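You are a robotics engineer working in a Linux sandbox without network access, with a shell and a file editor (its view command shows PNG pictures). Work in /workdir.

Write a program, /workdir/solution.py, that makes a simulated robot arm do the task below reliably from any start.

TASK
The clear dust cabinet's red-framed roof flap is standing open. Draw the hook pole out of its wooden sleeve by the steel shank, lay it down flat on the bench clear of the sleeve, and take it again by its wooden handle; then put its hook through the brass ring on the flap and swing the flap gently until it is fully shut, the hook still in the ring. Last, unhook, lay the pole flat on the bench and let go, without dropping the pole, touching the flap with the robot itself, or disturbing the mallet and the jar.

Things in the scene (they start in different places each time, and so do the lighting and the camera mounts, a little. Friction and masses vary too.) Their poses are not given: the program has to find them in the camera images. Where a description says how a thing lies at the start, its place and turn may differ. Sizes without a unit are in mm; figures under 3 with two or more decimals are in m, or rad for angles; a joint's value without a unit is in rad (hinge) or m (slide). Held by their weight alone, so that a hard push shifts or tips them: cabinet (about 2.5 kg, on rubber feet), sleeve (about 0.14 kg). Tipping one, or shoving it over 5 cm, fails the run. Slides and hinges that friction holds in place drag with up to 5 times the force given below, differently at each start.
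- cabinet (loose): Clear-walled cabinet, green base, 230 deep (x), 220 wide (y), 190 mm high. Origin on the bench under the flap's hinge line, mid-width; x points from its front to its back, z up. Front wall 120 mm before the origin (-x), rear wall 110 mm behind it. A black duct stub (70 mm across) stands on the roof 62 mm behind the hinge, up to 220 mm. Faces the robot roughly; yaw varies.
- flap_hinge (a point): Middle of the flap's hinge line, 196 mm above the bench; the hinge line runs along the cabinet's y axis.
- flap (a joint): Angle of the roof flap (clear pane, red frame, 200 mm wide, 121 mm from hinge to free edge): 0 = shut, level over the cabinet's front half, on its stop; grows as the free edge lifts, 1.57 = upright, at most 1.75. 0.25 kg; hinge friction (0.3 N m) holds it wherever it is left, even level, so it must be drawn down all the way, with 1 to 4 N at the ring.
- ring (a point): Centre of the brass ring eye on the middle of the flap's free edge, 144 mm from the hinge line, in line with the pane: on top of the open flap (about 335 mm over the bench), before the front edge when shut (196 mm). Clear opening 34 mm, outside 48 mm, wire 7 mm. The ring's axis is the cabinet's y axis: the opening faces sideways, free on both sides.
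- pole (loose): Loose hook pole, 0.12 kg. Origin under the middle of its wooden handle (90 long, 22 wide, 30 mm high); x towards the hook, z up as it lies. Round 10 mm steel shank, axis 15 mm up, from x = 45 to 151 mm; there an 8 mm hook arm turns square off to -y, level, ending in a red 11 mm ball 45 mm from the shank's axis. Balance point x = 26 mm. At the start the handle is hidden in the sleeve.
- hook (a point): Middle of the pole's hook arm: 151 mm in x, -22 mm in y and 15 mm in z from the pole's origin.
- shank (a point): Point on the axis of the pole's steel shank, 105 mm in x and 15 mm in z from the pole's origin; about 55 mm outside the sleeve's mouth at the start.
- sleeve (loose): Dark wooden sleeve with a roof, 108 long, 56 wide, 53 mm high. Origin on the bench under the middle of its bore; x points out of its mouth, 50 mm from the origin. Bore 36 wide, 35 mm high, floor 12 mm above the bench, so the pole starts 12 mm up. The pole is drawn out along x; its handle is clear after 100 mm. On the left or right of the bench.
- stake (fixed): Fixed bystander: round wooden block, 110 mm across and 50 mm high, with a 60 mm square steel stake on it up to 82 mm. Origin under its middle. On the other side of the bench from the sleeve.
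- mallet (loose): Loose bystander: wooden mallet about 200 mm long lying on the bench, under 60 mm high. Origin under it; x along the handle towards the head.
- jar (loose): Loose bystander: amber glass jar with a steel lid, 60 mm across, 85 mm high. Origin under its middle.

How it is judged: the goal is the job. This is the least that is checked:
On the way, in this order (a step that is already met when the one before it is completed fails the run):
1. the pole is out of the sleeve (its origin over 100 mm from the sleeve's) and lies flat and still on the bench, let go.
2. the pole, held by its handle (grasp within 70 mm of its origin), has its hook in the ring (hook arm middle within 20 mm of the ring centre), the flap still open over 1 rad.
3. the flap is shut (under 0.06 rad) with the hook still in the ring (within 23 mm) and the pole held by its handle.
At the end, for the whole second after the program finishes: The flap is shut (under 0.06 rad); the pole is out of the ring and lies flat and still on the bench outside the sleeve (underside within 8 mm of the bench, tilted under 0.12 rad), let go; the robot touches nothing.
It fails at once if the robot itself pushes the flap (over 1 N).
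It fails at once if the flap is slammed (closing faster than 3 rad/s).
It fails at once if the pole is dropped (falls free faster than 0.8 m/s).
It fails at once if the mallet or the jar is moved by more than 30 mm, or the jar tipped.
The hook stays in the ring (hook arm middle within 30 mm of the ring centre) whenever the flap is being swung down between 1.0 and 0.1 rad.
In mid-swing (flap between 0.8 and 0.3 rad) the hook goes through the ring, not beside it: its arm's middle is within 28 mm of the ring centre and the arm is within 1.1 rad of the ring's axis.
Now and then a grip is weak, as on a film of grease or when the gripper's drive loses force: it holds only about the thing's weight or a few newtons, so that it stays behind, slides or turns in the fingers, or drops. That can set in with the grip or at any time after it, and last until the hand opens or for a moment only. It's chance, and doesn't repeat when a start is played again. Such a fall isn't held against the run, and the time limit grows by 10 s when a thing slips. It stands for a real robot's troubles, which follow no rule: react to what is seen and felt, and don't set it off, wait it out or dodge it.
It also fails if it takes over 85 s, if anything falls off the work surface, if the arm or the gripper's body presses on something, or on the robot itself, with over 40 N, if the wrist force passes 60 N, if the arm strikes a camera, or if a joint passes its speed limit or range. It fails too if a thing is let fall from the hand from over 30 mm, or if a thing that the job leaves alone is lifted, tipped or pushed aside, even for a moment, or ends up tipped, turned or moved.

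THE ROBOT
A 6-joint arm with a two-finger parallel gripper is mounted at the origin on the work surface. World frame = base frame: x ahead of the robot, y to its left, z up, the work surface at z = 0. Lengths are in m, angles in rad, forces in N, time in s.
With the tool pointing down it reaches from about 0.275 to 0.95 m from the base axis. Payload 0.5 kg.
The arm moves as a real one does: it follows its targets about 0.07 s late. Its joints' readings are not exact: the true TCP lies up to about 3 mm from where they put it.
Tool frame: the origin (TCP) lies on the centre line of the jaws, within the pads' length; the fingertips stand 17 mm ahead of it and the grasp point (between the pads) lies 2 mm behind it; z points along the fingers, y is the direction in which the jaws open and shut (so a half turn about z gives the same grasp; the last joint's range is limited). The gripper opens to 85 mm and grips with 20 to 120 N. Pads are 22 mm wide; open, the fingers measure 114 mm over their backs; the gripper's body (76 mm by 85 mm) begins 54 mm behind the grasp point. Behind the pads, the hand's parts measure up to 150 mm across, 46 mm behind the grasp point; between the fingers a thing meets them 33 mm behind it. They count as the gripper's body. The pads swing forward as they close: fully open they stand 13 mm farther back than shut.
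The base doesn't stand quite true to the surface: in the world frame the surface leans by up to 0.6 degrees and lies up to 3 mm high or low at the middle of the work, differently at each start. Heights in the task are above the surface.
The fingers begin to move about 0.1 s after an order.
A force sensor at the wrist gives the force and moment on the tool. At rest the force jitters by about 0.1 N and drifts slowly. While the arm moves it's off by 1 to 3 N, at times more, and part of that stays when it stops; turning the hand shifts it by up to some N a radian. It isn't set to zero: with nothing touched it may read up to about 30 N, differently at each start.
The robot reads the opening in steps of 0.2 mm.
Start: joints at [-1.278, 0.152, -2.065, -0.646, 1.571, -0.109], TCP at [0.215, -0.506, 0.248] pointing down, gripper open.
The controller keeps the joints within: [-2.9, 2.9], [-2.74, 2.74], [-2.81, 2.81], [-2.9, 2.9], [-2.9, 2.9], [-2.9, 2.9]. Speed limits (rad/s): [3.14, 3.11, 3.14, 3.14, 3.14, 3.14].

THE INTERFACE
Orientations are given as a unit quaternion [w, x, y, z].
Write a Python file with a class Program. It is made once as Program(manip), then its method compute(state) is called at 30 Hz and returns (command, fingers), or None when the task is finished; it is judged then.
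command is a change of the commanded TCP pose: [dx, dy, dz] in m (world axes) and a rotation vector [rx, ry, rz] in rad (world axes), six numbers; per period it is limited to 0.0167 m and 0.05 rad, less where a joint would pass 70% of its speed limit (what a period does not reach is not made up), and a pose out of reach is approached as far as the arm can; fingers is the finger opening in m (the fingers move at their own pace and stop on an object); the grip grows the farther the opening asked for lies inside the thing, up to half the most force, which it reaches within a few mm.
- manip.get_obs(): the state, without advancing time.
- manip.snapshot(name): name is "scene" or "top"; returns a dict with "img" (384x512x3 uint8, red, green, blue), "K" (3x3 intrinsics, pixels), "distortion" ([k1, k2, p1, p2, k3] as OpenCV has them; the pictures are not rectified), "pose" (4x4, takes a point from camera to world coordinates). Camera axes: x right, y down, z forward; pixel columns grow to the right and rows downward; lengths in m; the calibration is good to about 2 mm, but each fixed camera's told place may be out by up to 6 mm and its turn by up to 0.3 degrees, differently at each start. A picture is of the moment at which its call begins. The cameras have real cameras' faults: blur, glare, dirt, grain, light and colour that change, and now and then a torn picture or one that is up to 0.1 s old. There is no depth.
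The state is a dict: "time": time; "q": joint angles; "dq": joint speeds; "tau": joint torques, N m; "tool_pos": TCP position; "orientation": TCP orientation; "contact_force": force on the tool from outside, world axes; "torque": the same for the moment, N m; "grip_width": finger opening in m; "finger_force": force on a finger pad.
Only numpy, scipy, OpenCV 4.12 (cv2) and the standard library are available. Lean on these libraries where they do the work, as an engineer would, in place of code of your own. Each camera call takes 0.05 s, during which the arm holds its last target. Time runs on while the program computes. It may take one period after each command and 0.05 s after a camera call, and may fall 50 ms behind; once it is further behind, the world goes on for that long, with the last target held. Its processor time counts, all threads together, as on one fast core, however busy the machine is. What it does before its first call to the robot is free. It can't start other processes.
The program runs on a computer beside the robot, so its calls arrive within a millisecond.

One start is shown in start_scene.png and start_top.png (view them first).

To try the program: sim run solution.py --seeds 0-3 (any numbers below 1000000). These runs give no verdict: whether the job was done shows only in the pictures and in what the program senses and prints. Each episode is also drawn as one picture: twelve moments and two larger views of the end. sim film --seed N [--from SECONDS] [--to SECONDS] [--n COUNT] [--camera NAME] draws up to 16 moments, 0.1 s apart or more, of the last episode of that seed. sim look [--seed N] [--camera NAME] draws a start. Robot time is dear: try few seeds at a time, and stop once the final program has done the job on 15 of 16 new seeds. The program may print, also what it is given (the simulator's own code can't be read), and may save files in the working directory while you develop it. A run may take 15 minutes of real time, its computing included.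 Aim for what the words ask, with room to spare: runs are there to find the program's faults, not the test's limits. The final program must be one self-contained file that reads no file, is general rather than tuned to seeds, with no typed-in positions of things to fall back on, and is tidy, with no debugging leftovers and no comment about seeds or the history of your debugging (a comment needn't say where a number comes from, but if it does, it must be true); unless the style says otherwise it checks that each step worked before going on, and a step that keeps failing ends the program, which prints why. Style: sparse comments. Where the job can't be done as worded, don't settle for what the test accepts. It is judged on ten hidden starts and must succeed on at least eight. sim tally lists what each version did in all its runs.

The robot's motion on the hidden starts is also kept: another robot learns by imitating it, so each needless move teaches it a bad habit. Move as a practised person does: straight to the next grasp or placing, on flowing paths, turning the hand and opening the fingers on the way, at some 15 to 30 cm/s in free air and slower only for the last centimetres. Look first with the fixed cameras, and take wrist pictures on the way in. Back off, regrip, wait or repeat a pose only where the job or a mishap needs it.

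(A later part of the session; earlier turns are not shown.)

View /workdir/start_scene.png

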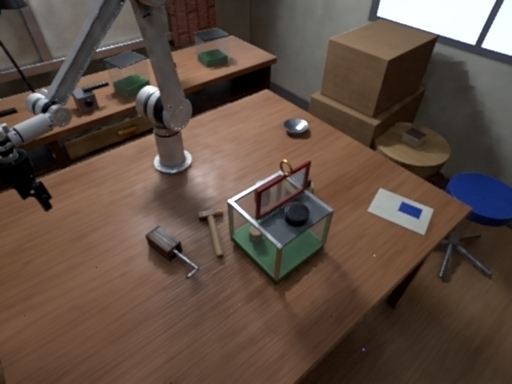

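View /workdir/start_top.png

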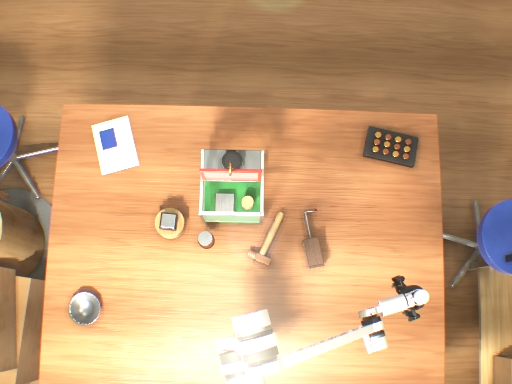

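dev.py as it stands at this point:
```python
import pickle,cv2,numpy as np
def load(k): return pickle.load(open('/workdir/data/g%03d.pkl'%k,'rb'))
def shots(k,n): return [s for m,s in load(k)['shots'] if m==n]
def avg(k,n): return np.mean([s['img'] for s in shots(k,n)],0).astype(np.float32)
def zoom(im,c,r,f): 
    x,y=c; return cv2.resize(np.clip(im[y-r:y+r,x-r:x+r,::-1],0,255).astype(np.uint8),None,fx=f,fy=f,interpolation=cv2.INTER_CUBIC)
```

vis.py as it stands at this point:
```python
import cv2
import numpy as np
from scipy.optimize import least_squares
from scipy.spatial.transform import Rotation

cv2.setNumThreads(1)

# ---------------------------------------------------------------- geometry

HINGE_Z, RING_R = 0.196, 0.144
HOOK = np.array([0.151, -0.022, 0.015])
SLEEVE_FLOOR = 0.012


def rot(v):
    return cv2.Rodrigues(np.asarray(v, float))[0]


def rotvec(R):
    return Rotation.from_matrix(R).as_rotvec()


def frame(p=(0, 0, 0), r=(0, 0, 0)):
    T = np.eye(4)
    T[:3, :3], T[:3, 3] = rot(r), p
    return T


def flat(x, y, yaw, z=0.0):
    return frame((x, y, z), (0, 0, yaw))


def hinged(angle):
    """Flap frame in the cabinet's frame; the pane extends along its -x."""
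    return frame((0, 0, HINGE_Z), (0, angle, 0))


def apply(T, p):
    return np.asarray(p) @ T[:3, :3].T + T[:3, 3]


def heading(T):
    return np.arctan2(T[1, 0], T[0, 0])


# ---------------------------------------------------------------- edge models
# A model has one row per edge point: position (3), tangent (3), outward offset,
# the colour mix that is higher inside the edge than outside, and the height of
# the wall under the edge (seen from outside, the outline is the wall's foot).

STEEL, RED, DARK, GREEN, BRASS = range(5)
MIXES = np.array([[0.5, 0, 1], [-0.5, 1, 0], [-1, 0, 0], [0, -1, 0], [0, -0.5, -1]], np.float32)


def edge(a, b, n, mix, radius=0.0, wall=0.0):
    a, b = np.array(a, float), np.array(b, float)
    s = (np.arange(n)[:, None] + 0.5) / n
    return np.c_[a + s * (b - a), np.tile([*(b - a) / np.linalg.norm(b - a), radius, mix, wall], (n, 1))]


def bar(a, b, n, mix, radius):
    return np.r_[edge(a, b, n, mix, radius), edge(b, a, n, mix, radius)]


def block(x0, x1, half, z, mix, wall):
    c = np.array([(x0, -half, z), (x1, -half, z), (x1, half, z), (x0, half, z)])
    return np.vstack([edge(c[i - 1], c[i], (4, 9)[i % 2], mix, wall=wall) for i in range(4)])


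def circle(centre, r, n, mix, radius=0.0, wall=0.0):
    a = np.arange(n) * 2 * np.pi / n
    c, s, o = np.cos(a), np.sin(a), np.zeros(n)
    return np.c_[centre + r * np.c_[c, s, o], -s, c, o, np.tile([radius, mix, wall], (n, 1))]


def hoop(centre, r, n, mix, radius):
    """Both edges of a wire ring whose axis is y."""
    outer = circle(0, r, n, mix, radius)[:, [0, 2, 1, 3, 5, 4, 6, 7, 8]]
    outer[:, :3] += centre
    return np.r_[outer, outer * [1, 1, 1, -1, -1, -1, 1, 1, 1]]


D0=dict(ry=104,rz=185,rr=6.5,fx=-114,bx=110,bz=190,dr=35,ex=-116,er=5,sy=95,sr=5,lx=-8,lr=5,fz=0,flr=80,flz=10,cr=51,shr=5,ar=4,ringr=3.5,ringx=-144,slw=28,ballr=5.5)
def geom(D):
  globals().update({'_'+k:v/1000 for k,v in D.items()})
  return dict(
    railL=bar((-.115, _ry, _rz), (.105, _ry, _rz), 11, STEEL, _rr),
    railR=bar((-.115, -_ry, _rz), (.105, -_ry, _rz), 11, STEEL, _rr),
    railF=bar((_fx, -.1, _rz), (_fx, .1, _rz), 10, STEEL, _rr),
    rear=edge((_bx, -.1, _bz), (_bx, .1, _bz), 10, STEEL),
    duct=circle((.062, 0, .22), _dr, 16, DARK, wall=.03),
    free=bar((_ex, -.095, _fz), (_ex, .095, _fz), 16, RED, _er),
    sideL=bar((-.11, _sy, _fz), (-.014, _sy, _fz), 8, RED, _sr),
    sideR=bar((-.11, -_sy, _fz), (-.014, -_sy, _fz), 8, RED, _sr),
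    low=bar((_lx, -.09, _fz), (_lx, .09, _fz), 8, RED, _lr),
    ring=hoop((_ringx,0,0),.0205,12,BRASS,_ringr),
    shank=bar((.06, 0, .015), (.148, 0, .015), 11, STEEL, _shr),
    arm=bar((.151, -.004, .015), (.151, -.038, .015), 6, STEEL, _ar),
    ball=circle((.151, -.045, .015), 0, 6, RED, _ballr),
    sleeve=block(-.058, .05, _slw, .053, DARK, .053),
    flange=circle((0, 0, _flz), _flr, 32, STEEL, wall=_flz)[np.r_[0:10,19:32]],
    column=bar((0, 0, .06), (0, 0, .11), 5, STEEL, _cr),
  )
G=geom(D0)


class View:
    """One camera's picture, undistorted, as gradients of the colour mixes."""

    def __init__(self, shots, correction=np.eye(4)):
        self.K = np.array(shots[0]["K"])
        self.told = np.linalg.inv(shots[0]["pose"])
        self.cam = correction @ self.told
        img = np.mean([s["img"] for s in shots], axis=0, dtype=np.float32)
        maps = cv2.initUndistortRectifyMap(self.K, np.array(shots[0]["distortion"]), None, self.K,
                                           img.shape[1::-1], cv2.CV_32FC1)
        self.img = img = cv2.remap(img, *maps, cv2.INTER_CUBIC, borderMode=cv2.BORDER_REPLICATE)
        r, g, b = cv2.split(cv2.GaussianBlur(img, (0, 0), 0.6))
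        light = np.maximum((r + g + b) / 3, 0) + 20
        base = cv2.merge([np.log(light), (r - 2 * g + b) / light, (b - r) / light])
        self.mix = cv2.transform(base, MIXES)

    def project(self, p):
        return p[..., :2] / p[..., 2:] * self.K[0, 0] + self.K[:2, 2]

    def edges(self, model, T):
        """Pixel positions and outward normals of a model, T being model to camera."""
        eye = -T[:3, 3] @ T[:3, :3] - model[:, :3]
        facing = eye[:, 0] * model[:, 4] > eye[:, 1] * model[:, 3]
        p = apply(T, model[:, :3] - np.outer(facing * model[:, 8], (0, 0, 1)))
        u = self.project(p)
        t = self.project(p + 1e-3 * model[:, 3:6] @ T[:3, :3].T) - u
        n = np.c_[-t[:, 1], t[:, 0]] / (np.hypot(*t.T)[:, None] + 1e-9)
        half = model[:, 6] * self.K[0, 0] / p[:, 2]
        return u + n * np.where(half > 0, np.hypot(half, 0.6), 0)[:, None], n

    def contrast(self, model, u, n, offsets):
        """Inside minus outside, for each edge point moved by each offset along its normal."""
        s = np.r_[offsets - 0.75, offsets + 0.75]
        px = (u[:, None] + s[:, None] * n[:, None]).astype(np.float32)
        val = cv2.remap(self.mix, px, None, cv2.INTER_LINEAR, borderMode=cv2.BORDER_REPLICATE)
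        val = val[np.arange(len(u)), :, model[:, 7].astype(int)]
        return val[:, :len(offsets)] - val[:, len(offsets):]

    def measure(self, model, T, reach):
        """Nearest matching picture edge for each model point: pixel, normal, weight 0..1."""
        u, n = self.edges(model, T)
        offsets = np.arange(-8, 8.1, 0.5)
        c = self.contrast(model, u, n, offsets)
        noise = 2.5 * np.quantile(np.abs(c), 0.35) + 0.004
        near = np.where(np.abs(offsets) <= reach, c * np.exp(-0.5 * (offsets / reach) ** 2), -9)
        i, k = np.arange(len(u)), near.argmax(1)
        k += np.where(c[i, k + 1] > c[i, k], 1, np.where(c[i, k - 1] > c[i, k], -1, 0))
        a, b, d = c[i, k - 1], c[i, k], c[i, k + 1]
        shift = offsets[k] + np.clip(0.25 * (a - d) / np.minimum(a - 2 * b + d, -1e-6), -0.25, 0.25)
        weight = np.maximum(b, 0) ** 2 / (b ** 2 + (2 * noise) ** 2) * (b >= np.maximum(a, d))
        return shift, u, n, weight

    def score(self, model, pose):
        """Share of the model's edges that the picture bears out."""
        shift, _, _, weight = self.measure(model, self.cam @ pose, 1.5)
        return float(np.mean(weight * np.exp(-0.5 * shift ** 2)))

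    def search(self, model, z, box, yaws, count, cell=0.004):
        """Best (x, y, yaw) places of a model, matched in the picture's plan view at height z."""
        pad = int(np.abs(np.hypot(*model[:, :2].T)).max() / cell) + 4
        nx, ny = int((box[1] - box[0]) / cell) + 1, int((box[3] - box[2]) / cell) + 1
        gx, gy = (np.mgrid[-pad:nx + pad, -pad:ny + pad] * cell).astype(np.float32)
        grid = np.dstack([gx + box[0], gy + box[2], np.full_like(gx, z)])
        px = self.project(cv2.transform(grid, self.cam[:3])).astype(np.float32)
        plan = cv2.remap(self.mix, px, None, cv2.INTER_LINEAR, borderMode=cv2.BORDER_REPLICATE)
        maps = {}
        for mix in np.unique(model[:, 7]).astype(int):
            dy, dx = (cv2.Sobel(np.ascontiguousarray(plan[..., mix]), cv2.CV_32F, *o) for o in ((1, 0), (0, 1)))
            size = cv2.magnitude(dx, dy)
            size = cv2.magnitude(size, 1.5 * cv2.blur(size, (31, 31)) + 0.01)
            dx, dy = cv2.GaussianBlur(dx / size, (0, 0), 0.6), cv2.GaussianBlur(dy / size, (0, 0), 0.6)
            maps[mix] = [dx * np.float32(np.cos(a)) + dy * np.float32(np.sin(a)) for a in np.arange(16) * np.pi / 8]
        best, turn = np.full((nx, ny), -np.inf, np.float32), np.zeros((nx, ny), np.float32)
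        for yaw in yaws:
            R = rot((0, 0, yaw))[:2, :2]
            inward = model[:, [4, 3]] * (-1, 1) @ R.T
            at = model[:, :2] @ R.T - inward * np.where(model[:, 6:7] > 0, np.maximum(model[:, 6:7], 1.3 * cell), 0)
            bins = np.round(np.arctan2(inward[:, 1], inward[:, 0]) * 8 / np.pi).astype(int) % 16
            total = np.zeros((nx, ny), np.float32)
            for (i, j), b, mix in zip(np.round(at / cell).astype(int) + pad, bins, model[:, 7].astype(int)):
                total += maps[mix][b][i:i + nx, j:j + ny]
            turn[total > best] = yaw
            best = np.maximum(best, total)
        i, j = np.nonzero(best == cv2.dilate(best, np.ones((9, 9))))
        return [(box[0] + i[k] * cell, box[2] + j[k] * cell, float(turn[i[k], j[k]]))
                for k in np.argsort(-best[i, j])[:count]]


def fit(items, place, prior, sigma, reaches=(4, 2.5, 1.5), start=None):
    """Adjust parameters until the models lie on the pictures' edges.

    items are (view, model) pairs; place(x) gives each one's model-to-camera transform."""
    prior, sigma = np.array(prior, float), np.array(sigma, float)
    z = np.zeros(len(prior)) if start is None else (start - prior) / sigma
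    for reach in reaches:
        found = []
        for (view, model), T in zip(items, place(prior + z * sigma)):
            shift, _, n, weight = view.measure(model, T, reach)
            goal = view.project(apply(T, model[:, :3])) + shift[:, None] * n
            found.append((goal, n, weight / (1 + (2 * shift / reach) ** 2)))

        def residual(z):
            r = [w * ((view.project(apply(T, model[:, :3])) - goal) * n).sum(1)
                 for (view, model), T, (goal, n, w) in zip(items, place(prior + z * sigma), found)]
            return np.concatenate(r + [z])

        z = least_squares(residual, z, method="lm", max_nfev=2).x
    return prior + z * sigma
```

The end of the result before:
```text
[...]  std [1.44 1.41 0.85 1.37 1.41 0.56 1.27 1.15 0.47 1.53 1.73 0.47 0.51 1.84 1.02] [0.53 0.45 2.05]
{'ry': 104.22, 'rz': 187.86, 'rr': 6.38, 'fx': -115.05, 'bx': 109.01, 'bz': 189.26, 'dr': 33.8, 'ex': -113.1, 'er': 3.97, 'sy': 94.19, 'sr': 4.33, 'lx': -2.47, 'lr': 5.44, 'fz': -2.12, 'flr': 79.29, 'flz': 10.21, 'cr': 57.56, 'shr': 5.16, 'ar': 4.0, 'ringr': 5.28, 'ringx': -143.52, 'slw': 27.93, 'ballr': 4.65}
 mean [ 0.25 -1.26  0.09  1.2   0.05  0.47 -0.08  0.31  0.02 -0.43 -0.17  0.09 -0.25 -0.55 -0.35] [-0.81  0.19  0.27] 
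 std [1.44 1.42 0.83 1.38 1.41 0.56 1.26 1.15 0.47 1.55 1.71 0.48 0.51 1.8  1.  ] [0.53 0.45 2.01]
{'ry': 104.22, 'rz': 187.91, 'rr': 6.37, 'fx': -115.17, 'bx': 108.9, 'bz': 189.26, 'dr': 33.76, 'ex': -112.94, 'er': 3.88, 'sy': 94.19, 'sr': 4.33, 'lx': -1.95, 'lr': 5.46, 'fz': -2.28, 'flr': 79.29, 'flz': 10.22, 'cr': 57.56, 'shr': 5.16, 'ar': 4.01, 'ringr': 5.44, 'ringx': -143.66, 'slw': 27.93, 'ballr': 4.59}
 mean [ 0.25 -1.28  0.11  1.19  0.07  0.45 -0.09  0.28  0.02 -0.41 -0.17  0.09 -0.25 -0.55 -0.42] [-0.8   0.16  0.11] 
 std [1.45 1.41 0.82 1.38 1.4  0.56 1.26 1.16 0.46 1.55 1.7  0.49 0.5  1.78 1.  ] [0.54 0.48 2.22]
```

```bash
cd /workdir; python3 - <<'E'
s=open('vis.py').read()
a=s.index("D0=dict"); b=s.index("def geom")
s=s[:a]+"D0=dict(ry=104.2,rz=187.9,rr=6.4,fx=-115,bx=109,bz=189.3,dr=34,ex=-113.5,er=4,sy=94.2,sr=4.4,lx=-2,lr=5.4,fz=-2,flr=79.5,flz=12,flb=3,cr=57.5,ringr=5,ballr=5)\n"+s[b:]
s=s.replace("_ringx","-.144").replace("_shr",".005").replace("_ar)",".004)").replace("_slw",".028").replace("wall=_flz","wall=_flz-_flb")
open('vis.py','w').write(s)
E
export OMP_NUM_THREADS=1 OPENBLAS_NUM_THREADS=1; sed -i 's/range(4):$/range(3):/' t2.py; python3 t2.py; python3 t1.py b | tail -32 | cut -c1-250
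```

```text
{'ry': 104.22, 'rz': 188.24, 'rr': 6.38, 'fx': -115.15, 'bx': 108.96, 'bz': 189.19, 'dr': 33.82, 'ex': -113.27, 'er': 3.91, 'sy': 94.23, 'sr': 4.35, 'lx': -1.81, 'lr': 5.47, 'fz': -2.14, 'flr': 80.8, 'flz': 10.92, 'flb': 6.3, 'cr': 57.51, 'ringr': 5.32, 'ballr': 4.76}
 mean [ 0.36 -0.73  0.11  0.54  0.21  0.24  0.08  0.02  0.11 -0.02  0.03  0.09 -0.1  -0.44 -0.4 ] [-0.76  0.17  0.2 ] 
 std [1.44 1.42 0.83 1.4  1.42 0.55 1.26 1.16 0.47 1.56 1.7  0.48 0.51 1.73 1.03] [0.52 0.45 2.14]
{'ry': 104.22, 'rz': 188.35, 'rr': 6.38, 'fx': -115.23, 'bx': 108.89, 'bz': 189.2, 'dr': 33.77, 'ex': -113.21, 'er': 3.86, 'sy': 94.25, 'sr': 4.33, 'lx': -1.75, 'lr': 5.5, 'fz': -2.22, 'flr': 80.93, 'flz': 10.65, 'flb': 6.35, 'cr': 57.43, 'ringr': 5.45, 'ballr': 4.61}
 mean [ 0.41 -0.43  0.14  0.09  0.32  0.08  0.18 -0.19  0.16  0.23  0.15  0.08  0.03 -0.4  -0.48] [-0.74  0.17  0.23] 
 std [1.45 1.42 0.84 1.39 1.44 0.56 1.27 1.15 0.48 1.55 1.7  0.49 0.5  1.75 1.04] [0.52 0.45 2.15]
{'ry': 104.23, 'rz': 188.35, 'rr': 6.37, 'fx': -115.27, 'bx': 108.86, 'bz': 189.18, 'dr': 33.75, 'ex': -113.16, 'er': 3.84, 'sy': 94.25, 'sr': 4.33, 'lx': -1.68, 'lr': 5.52, 'fz': -2.24, 'flr': 80.92, 'flz': 10.65, 'flb': 6.36, 'cr': 57.41, 'ringr': 5.52, 'ballr': 4.56}
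 mean [ 0.4  -0.45  0.16  0.11  0.31  0.09  0.18 -0.17  0.16  0.22  0.14  0.08  0.01 -0.44 -0.51] [-0.74  0.16  0.24] 
 std [1.45 1.42 0.84 1.39 1.44 0.56 1.27 1.15 0.48 1.55 1.71 0.49 0.5  1.74 1.04] [0.52 0.45 2.17]
(0, 'railL') w 0.45 halves -0.02 -0.18 
(0, 'railR') w 0.58 halves -0.05 0.05 
(0, 'railF') w 0.44 halves -0.08 0.08 
(0, 'rear') w 0.69 halves -0.25 -0.16 
(0, 'duct') w 0.62 halves -0.29 -0.05 [-0.3 -0.3 -0.3 -0.3 -0.3 -0.3 -0.6 -0.   0.2  0.4 -0.1 -0.1 -0.2 -0.2 -0.2 -0.3]
(0, 'free') w 0.60 halves -0.06 -0.26 
(0, 'sideL') w 0.65 halves -0.22 0.11 
(0, 'sideR') w 0.63 halves -0.05 0.11 
(0, 'low') w 0.52 halves -0.77 -0.42 
(0, 'ring') w 0.40 halves -0.65 0.09 
(0, 'shank') w 0.59 halves 0.07 0.16 
(0, 'arm') w 0.47 halves 0.40 -0.23 
(0, 'ball') w 0.39 halves 0.52 -0.93 
(0, 'sleeve') w 0.67 halves -0.18 -0.43 [-0.4 -0.3 -0.4 -0.5 -0.2 -0.1 -0.1  0.   0.   0.3 -0.1 -0.3 -0.3 -0.1 -0.2 -0.6 -0.3 -0.8 -0.5 -0.5 -0.3 -0.4 -0.4 -0.5 -0.5 -0.5]
(0, 'flange') w 0.80 halves 0.04 -0.02 [-0.1 -0.1  0.   0.1  0.1  0.2  0.3  0.1  0.  -0.1 -0.1 -0.1  0.   0.3  0.3  0.2 -0.  -0.1 -0.2 -0.3 -0.1 -0.1 -0.1]
(0, 'column') w 0.31 halves 1.14 0.56 
(1, 'railL') w 0.70 halves -0.06 0.08 
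(1, 'railR') w 0.69 halves 0.13 -0.14 
(1, 'railF') w 0.62 halves -0.02 -0.17 
(1, 'rear') w 0.89 halves 0.07 0.01 
(1, 'duct') w 0.79 halves 0.15 0.13 [ 0.5  0.5  0.2  0.1  0.  -0.1 -0.1  0.1  0.1  0.2  0.2 -0.2  0.1  0.2  0.2  0.4]
(1, 'free') w 0.67 halves 0.34 0.28 
(1, 'sideL') w 0.53 halves -0.12 0.24 
(1, 'sideR') w 0.55 halves 0.21 0.04 
(1, 'low') w 0.51 halves 0.63 0.42 
(1, 'ring') w 0.75 halves -0.04 0.18 
(1, 'shank') w 0.79 halves -0.00 -0.03 
(1, 'arm') w 0.76 halves 0.07 -0.10 
(1, 'ball') w 0.73 halves 0.56 -0.62 
(1, 'sleeve') w 0.63 halves -0.22 0.66 [-0.9 -1.3 -1.3 -1.1 -0.   0.2  0.4  0.2  0.2  0.3  0.2  0.2  0.3  1.   1.2  1.6  0.9  0.3  0.4  0.4  0.6  0.7  0.6  0.6  0.3  0.1]
(1, 'flange') w 0.38 halves 0.44 0.04 [-1.1  0.1  0.8  1.8  2.3  1.6 -1.4  0.3  0.1  0.9 -0.6  1.4 -1.4 -0.2 -0.1 -0.1 -0.2 -0.   0.2  1.4 -0.   0.3 -0.7]
(1, 'column') w 0.09 halves -0.55 0.48
```

```bash
cd /workdir; cat > solution.py <<'E'
"""Draw the hook pole from its sleeve, regrip it and pull the cabinet's flap shut with it."""
import itertools

import cv2
import numpy as np
from scipy.optimize import least_squares
from scipy.spatial.transform import Rotation

cv2.setNumThreads(1)

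DT = 1 / 30
HINGE_Z = 0.196
RING = np.array([-0.144, 0, 0])
HOOK = np.array([0.151, -0.022, 0.015])
SLEEVE_FLOOR = 0.012
BENCH = (0.15, 0.95, -0.62, 0.62)


# ------------------------------------------------------------------ geometry

def rot(v):
    return cv2.Rodrigues(np.array(v, float))[0]


def frame(p=(0, 0, 0), r=(0, 0, 0)):
    T = np.eye(4)
    T[:3, :3], T[:3, 3] = rot(r), p
    return T


def flat(x, y, yaw, z=0.0):
    return frame((x, y, z), (0, 0, yaw))


def hinged(angle):
    """The flap's frame in the cabinet's; the pane extends along its -x."""
    return frame((0, 0, HINGE_Z), (0, angle, 0))


def apply(T, p):
    return np.asarray(p) @ T[:3, :3].T + T[:3, 3]


inv = np.linalg.inv


# ------------------------------------------------------------------ edge models
# A model has one row per edge point: position (3), tangent (3), outward offset,
# the colour mix that is higher inside the edge than outside, and the height of
# the wall under the edge (seen from outside, the outline is the wall's foot).

STEEL, RED, DARK, PALE, BRASS = range(5)
MIXES = np.array([[0.5, 0, 1], [-0.5, 1, 0], [-1, 0, 0], [0.3, -1, 0.3], [0, -0.5, -1]], np.float32)


def edge(a, b, n, mix, radius=0.0, wall=0.0):
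    a, b = np.array(a, float), np.array(b, float)
    s = (np.arange(n)[:, None] + 0.5) / n
    return np.c_[a + s * (b - a), np.tile([*(b - a) / np.linalg.norm(b - a), radius, mix, wall], (n, 1))]


def bar(a, b, n, mix, radius):
    return np.r_[edge(a, b, n, mix, radius), edge(b, a, n, mix, radius)]


def block(x0, x1, half, height, mix):
    c = [(x0, -half, height), (x1, -half, height), (x1, half, height), (x0, half, height)]
    return np.vstack([edge(c[i - 1], c[i], (4, 9)[i % 2], mix, wall=height) for i in range(4)])


def circle(centre, r, n, mix, radius=0.0, wall=0.0):
    a = np.arange(n) * 2 * np.pi / n
    c, s, o = np.cos(a), np.sin(a), np.zeros(n)
    return np.c_[centre + r * np.c_[c, s, o], -s, c, o, np.tile([radius, mix, wall], (n, 1))]


def hoop(centre, r, n, mix, radius):
    """Both edges of a wire ring whose axis is y."""
    m = circle(0, r, n, mix, radius)[:, [0, 2, 1, 3, 5, 4, 6, 7, 8]]
    m[:, :3] += centre
    return np.r_[m, m * [1, 1, 1, -1, -1, -1, 1, 1, 1]]


CABINET = np.r_[bar((-0.115, 0.104, 0.188), (0.105, 0.104, 0.188), 11, STEEL, 0.0064),
                bar((-0.115, -0.104, 0.188), (0.105, -0.104, 0.188), 11, STEEL, 0.0064),
                bar((-0.115, -0.1, 0.188), (-0.115, 0.1, 0.188), 10, STEEL, 0.0064),
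                edge((0.109, -0.1, 0.189), (0.109, 0.1, 0.189), 10, STEEL),
                circle((0.062, 0, 0.22), 0.034, 16, DARK, wall=0.03)]
FLAP = np.r_[bar((-0.1135, -0.095, -0.002), (-0.1135, 0.095, -0.002), 16, RED, 0.004),
             bar((-0.11, 0.094, -0.002), (-0.014, 0.094, -0.002), 8, RED, 0.0044),
             bar((-0.11, -0.094, -0.002), (-0.014, -0.094, -0.002), 8, RED, 0.0044),
             hoop(RING, 0.0205, 12, BRASS, 0.0045)]
POLE = np.r_[bar((0.06, 0, 0.015), (0.148, 0, 0.015), 11, STEEL, 0.005),
             bar((0.151, -0.004, 0.015), (0.151, -0.038, 0.015), 6, STEEL, 0.004),
             circle((0.151, -0.045, 0.015), 0, 6, RED, 0.005)]
SLEEVE = block(-0.058, 0.05, 0.028, 0.053, DARK)
JAR = circle((0, 0, 0.085), 0.028, 20, STEEL)
STAKE = circle((0, 0, 0.05), 0.055, 32, PALE, wall=0.05)
MALLET = bar((-0.075, 0, 0.015), (0.075, 0, 0.015), 14, PALE, 0.012)
ROBOT_FOOT = circle((0, 0, 0.0106), 0.081, 32, STEEL, wall=0.0043)[np.r_[0:10, 19:32]]


# ------------------------------------------------------------------ vision

class View:
    """One camera's pictures, averaged and undistorted, as colour mixes."""

    def __init__(self, shots, correction=np.eye(4)):
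        self.K = np.array(shots[0]["K"])
        self.cam = correction @ inv(shots[0]["pose"])
        img = np.mean([s["img"] for s in shots], axis=0, dtype=np.float32)
        img = cv2.undistort(img, self.K, np.array(shots[0]["distortion"]))
        r, g, b = cv2.split(cv2.GaussianBlur(img, (0, 0), 0.5))
        light = (r + g + b) / 3 + 20
        self.mix = cv2.transform(cv2.merge([np.log(light), (r - 2 * g + b) / light, (b - r) / light]), MIXES)

    def project(self, p):
        return p[..., :2] / p[..., 2:] * self.K[0, 0] + self.K[:2, 2]

    def sample(self, px):
        return cv2.remap(self.mix, px.astype(np.float32), None, cv2.INTER_LINEAR, borderMode=cv2.BORDER_REPLICATE)

    def edges(self, model, T):
        """Pixels and outward normals of a model's edge points, T being model to camera."""
        eye = -T[:3, 3] @ T[:3, :3] - model[:, :3]
        facing = eye[:, 0] * model[:, 4] > eye[:, 1] * model[:, 3]
        p = apply(T, model[:, :3] - np.outer(facing * model[:, 8], (0, 0, 1)))
        u = self.project(p)
        t = self.project(p + 1e-3 * model[:, 3:6] @ T[:3, :3].T) - u
        n = t[:, ::-1] * (-1, 1) / (np.hypot(*t.T)[:, None] + 1e-9)
        half = model[:, 6] * self.K[0, 0] / p[:, 2]
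        return u + n * np.where(half > 0, np.hypot(half, 0.6), 0)[:, None], n

    def measure(self, model, T, reach):
        """For each edge point: the way to the nearest like edge in pixels, its normal, a weight 0..1."""
        u, n = self.edges(model, T)
        i = np.arange(len(u))
        profile = self.sample(u[:, None] + np.arange(-8.75, 8.8, 0.5)[:, None] * n[:, None])
        profile = profile[i, :, model[:, 7].astype(int)]
        step, offsets = profile[:, :-3] - profile[:, 3:], np.arange(-8, 8.1, 0.5)
        noise = 5 * np.quantile(np.abs(step), 0.35) + 0.008
        k = np.where(np.abs(offsets) <= reach, step * np.exp(-0.5 * (offsets / reach) ** 2), -9).argmax(1)
        k += np.where(step[i, k + 1] > step[i, k], 1, np.where(step[i, k - 1] > step[i, k], -1, 0))
        a, b, c = step[i, k - 1], step[i, k], step[i, k + 1]
        shift = offsets[k] + np.clip(0.25 * (a - c) / np.minimum(a - 2 * b + c, -1e-6), -0.25, 0.25)
        return shift, n, np.maximum(b, 0) ** 2 / (b ** 2 + noise ** 2) * (b >= np.maximum(a, c))

    def score(self, model, pose):
        """The share of the model's edges that the picture bears out."""
        shift, _, weight = self.measure(model, self.cam @ pose, 1.5)
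        return float(np.mean(weight * np.exp(-0.5 * shift ** 2)))

    def search(self, model, z, yaws, count, box=BENCH, cell=0.004):
        """The likeliest (x, y, yaw) of a model, matched in the picture's plan view at height z."""
        pad = int(np.hypot(*model[:, :2].T).max() / cell) + 6
        nx, ny = int((box[1] - box[0]) / cell), int((box[3] - box[2]) / cell)
        gx, gy = np.mgrid[-pad:nx + pad, -pad:ny + pad] * cell
        plan = self.sample(self.project(apply(self.cam, np.dstack([gx + box[0], gy + box[2], 0 * gx + z]))))
        maps = {}
        for mix in np.unique(model[:, 7]).astype(int):
            dy, dx = (cv2.Sobel(plan[..., mix].copy(), cv2.CV_32F, *order) for order in ((1, 0), (0, 1)))
            size = cv2.magnitude(dx, dy)
            size = cv2.magnitude(size, 1.5 * cv2.blur(size, (31, 31)) + 0.01)
            dx, dy = cv2.GaussianBlur(dx / size, (0, 0), 0.6), cv2.GaussianBlur(dy / size, (0, 0), 0.6)
            maps[mix] = [cv2.addWeighted(dx, np.cos(a), dy, np.sin(a), 0) for a in np.arange(16) * np.pi / 8]
        best, turn = np.full((nx, ny), -np.inf, np.float32), np.zeros((nx, ny))
        for yaw in yaws:
            R = rot((0, 0, yaw))[:2, :2]
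            inward = model[:, [4, 3]] * (-1, 1) @ R.T
            at = model[:, :2] @ R.T - inward * np.where(model[:, 6:7] > 0, np.maximum(model[:, 6:7], 1.3 * cell), 0)
            bins = np.round(np.arctan2(inward[:, 1], inward[:, 0]) * 8 / np.pi).astype(int) % 16
            total = np.zeros((nx, ny), np.float32)
            for (i, j), b, mix in zip(np.round(at / cell).astype(int) + pad, bins, model[:, 7].astype(int)):
                total += maps[mix][b][i:i + nx, j:j + ny]
            turn[total > best] = yaw
            best = np.maximum(best, total)
        i, j = np.nonzero(best == cv2.dilate(best, np.ones((9, 9))))
        return [(box[0] + i[k] * cell, box[2] + j[k] * cell, turn[i[k], j[k]])
                for k in np.argsort(-best[i, j])[:count]]


def fit(items, place, prior, sigma, reaches=(3, 2)):
    """Adjust parameters until the models lie on the pictures' edges.

    items are (view, model) pairs; place(x) gives each one's model-to-camera transform."""
    prior, sigma = np.array(prior, float), np.array(sigma, float)
    z = np.zeros(len(prior))
    for reach in reaches:
        found = []
        for (view, model), T in zip(items, place(prior + z * sigma)):
            shift, n, weight = view.measure(model, T, reach)
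            goal = view.project(apply(T, model[:, :3])) + shift[:, None] * n
            found.append((goal, n, weight / (1 + (2 * shift / reach) ** 2)))

        def residual(z):
            return np.concatenate([z] + [
                w * ((view.project(apply(T, model[:, :3])) - goal) * n).sum(1)
                for (view, model), T, (goal, n, w) in zip(items, place(prior + z * sigma), found)])

        z = least_squares(residual, z, method="lm", max_nfev=2).x
    return prior + z * sigma


def lifted(model, z):
    return model + np.eye(9)[2] * z
E
cat > t3.py <<'E'
from dev import *
from solution import *
import time
np.set_printoptions(precision=3,suppress=True,linewidth=200)
def cands(top,model,z,yaws,n):
    res=[]
    for c in top.search(model,z,yaws,n):
        x=fit([(top,model)],lambda x:[top.cam@flat(*x)],c,[.02,.02,.1])
        res.append((top.score(model,flat(*x)),x))
    return res
tiles=[]
for k in range(56):
    top=View(shots(k,'top'))
    im=cv2.undistort(avg(k,'top'),top.K,shots(k,'top')[0]['distortion']).clip(0,255).astype(np.uint8)[...,::-1]
    im=cv2.resize(im,None,fx=1,fy=1)
    o=[]
    for m,z,y,col in ((JAR,.085,[0],(255,0,0)),(STAKE,.04,[0],(0,128,0)),(MALLET,.015,np.arange(0,np.pi,.08),(255,0,255))):
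        r=cands(top,m,z,y,3); o.append(np.array([a for a,b in r]))
        for i,(s,x) in enumerate(r[:2]):
            u,_=top.edges(m,top.cam@flat(*x))
            for p in u[::1+3*i]: cv2.circle(im,tuple(np.round(p).astype(int)),1-i,col,-1)
    print(k,*o)
    im=im[110:310,100:390].copy(); cv2.putText(im,str(k),(5,20),0,.7,(255,0,0),2);tiles.append(im)
cv2.imwrite('pics/m.png',np.vstack([np.hstack(tiles[i:i+8]) for i in range(0,56,8)]))
E
python3 t3.py
```

View /workdir/pics/m.png

```text
0 [0.928 0.746 0.581] [0.648 0.657 0.266] [0.72  0.17  0.209]
1 [0.944 0.801 0.721] [0.672 0.277 0.386] [0.748 0.496 0.513]
2 [0.907 0.705 0.534] [0.706 0.344 0.582] [0.725 0.744 0.238]
3 [0.887 0.759 0.582] [0.732 0.439 0.293] [0.826 0.234 0.236]
4 [0.939 0.615 0.763] [0.832 0.35  0.373] [0.881 0.261 0.259]
5 [0.908 0.705 0.488] [0.601 0.588 0.309] [0.737 0.669 0.253]
6 [0.938 0.674 0.565] [0.612 0.294 0.602] [0.704 0.666 0.254]
7 [0.925 0.749 0.57 ] [0.615 0.697 0.221] [0.805 0.849 0.224]
8 [0.955 0.742 0.363] [0.722 0.409 0.677] [0.823 0.695 0.175]
9 [0.948 0.596 0.789] [0.456 0.337 0.149] [0.34  0.215 0.167]
10 [0.536 0.172 0.429] [0.345 0.167 0.074] [0.413 0.119 0.127]
11 [0.975 0.588 0.754] [0.394 0.153 0.441] [0.722 0.139 0.387]
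12 [0.925 0.614 0.6  ] [0.62  0.38  0.439] [0.877 0.485 0.428]
13 [0.924 0.736 0.536] [0.526 0.673 0.236] [0.629 0.653 0.56 ]
14 [0.916 0.746 0.586] [0.569 0.324 0.26 ] [0.858 0.444 0.149]
15 [0.963 0.772 0.576] [0.559 0.356 0.238] [0.77  0.569 0.242]
16 [0.918 0.769 0.57 ] [0.468 0.325 0.18 ] [0.726 0.171 0.175]
17 [0.942 0.534 0.717] [0.39  0.271 0.209] [0.233 0.195 0.208]
18 [0.89  0.816 0.704] [0.515 0.651 0.238] [0.714 0.718 0.204]
19 [0.917 0.779 0.564] [0.79  0.382 0.277] [0.866 0.21  0.207]
20 [0.941 0.741 0.596] [0.818 0.759 0.345] [0.729 0.69  0.195]
21 [0.906 0.734 0.528] [0.368 0.582 0.348] [0.7   0.218 0.34 ]
22 [0.937 0.732 0.579] [0.686 0.344 0.649] [0.831 0.164 0.38 ]
23 [0.981 0.699 0.566] [0.775 0.43  0.69 ] [0.85  0.307 0.215]
24 [0.935 0.799 0.737] [0.706 0.33  0.273] [0.835 0.838 0.718]
25 [0.929 0.725 0.597] [0.575 0.254 0.281] [0.818 0.527 0.535]
26 [0.911 0.704 0.571] [0.638 0.743 0.449] [0.601 0.242 0.244]
27 [0.927 0.686 0.609] [0.57  0.416 0.184] [0.883 0.32  0.645]
28 [0.927 0.697 0.596] [0.7   0.389 0.279] [0.695 0.193 0.166]
29 [0.91  0.7   0.544] [0.61  0.335 0.669] [0.711 0.289 0.166]
30 [0.956 0.78  0.845] [0.822 0.69  0.327] [0.84  0.718 0.478]
31 [0.959 0.584 0.739] [0.801 0.698 0.319] [0.813 0.613 0.604]
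32 [0.899 0.835 0.765] [0.656 0.696 0.349] [0.824 0.715 0.548]
33 [0.908 0.721 0.561] [0.596 0.665 0.394] [0.651 0.171 0.158]
34 [0.909 0.48  0.558] [0.648 0.692 0.355] [0.811 0.221 0.192]
35 [0.891 0.707 0.549] [0.612 0.215 0.395] [0.739 0.21  0.66 ]
36 [0.909 0.76  0.576] [0.758 0.383 0.566] [0.915 0.438 0.422]
37 [0.882 0.592 0.757] [0.402 0.319 0.27 ] [0.442 0.285 0.667]
38 [0.909 0.679 0.575] [0.639 0.689 0.287] [0.859 0.237 0.279]
39 [0.97  0.735 0.602] [0.455 0.644 0.221] [0.776 0.462 0.446]
40 [0.936 0.726 0.589] [0.689 0.709 0.319] [0.89  0.138 0.25 ]
41 [0.906 0.724 0.565] [0.749 0.627 0.378] [0.88  0.229 0.453]
42 [0.909 0.667 0.582] [0.666 0.281 0.34 ] [0.755 0.692 0.231]
43 [0.914 0.721 0.597] [0.667 0.535 0.215] [0.825 0.232 0.529]
44 [0.94  0.603 0.778] [0.775 0.685 0.277] [0.82  0.832 0.66 ]
45 [0.918 0.725 0.52 ] [0.483 0.669 0.276] [0.835 0.705 0.719]
46 [0.88  0.76  0.586] [0.774 0.28  0.343] [0.804 0.554 0.542]
47 [0.939 0.782 0.719] [0.791 0.688 0.382] [0.836 0.803 0.705]
48 [0.921 0.695 0.679] [0.59  0.683 0.393] [0.504 0.306 0.438]
49 [0.876 0.763 0.742] [0.74  0.647 0.333] [0.693 0.174 0.704]
50 [0.956 0.674 0.313] [0.794 0.187 0.387] [0.828 0.706 0.238]
51 [0.916 0.405 0.719] [0.744 0.74  0.282] [0.814 0.705 0.303]
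52 [0.949 0.735 0.531] [0.701 0.73  0.296] [0.767 0.177 0.71 ]
53 [0.909 0.725 0.569] [0.646 0.653 0.373] [0.625 0.243 0.203]
54 [0.977 0.586 0.468] [0.357 0.25  0.249] [0.612 0.624 0.437]
55 [0.846 0.675 0.583] [0.669 0.627 0.388] [0.638 0.169 0.188]
```

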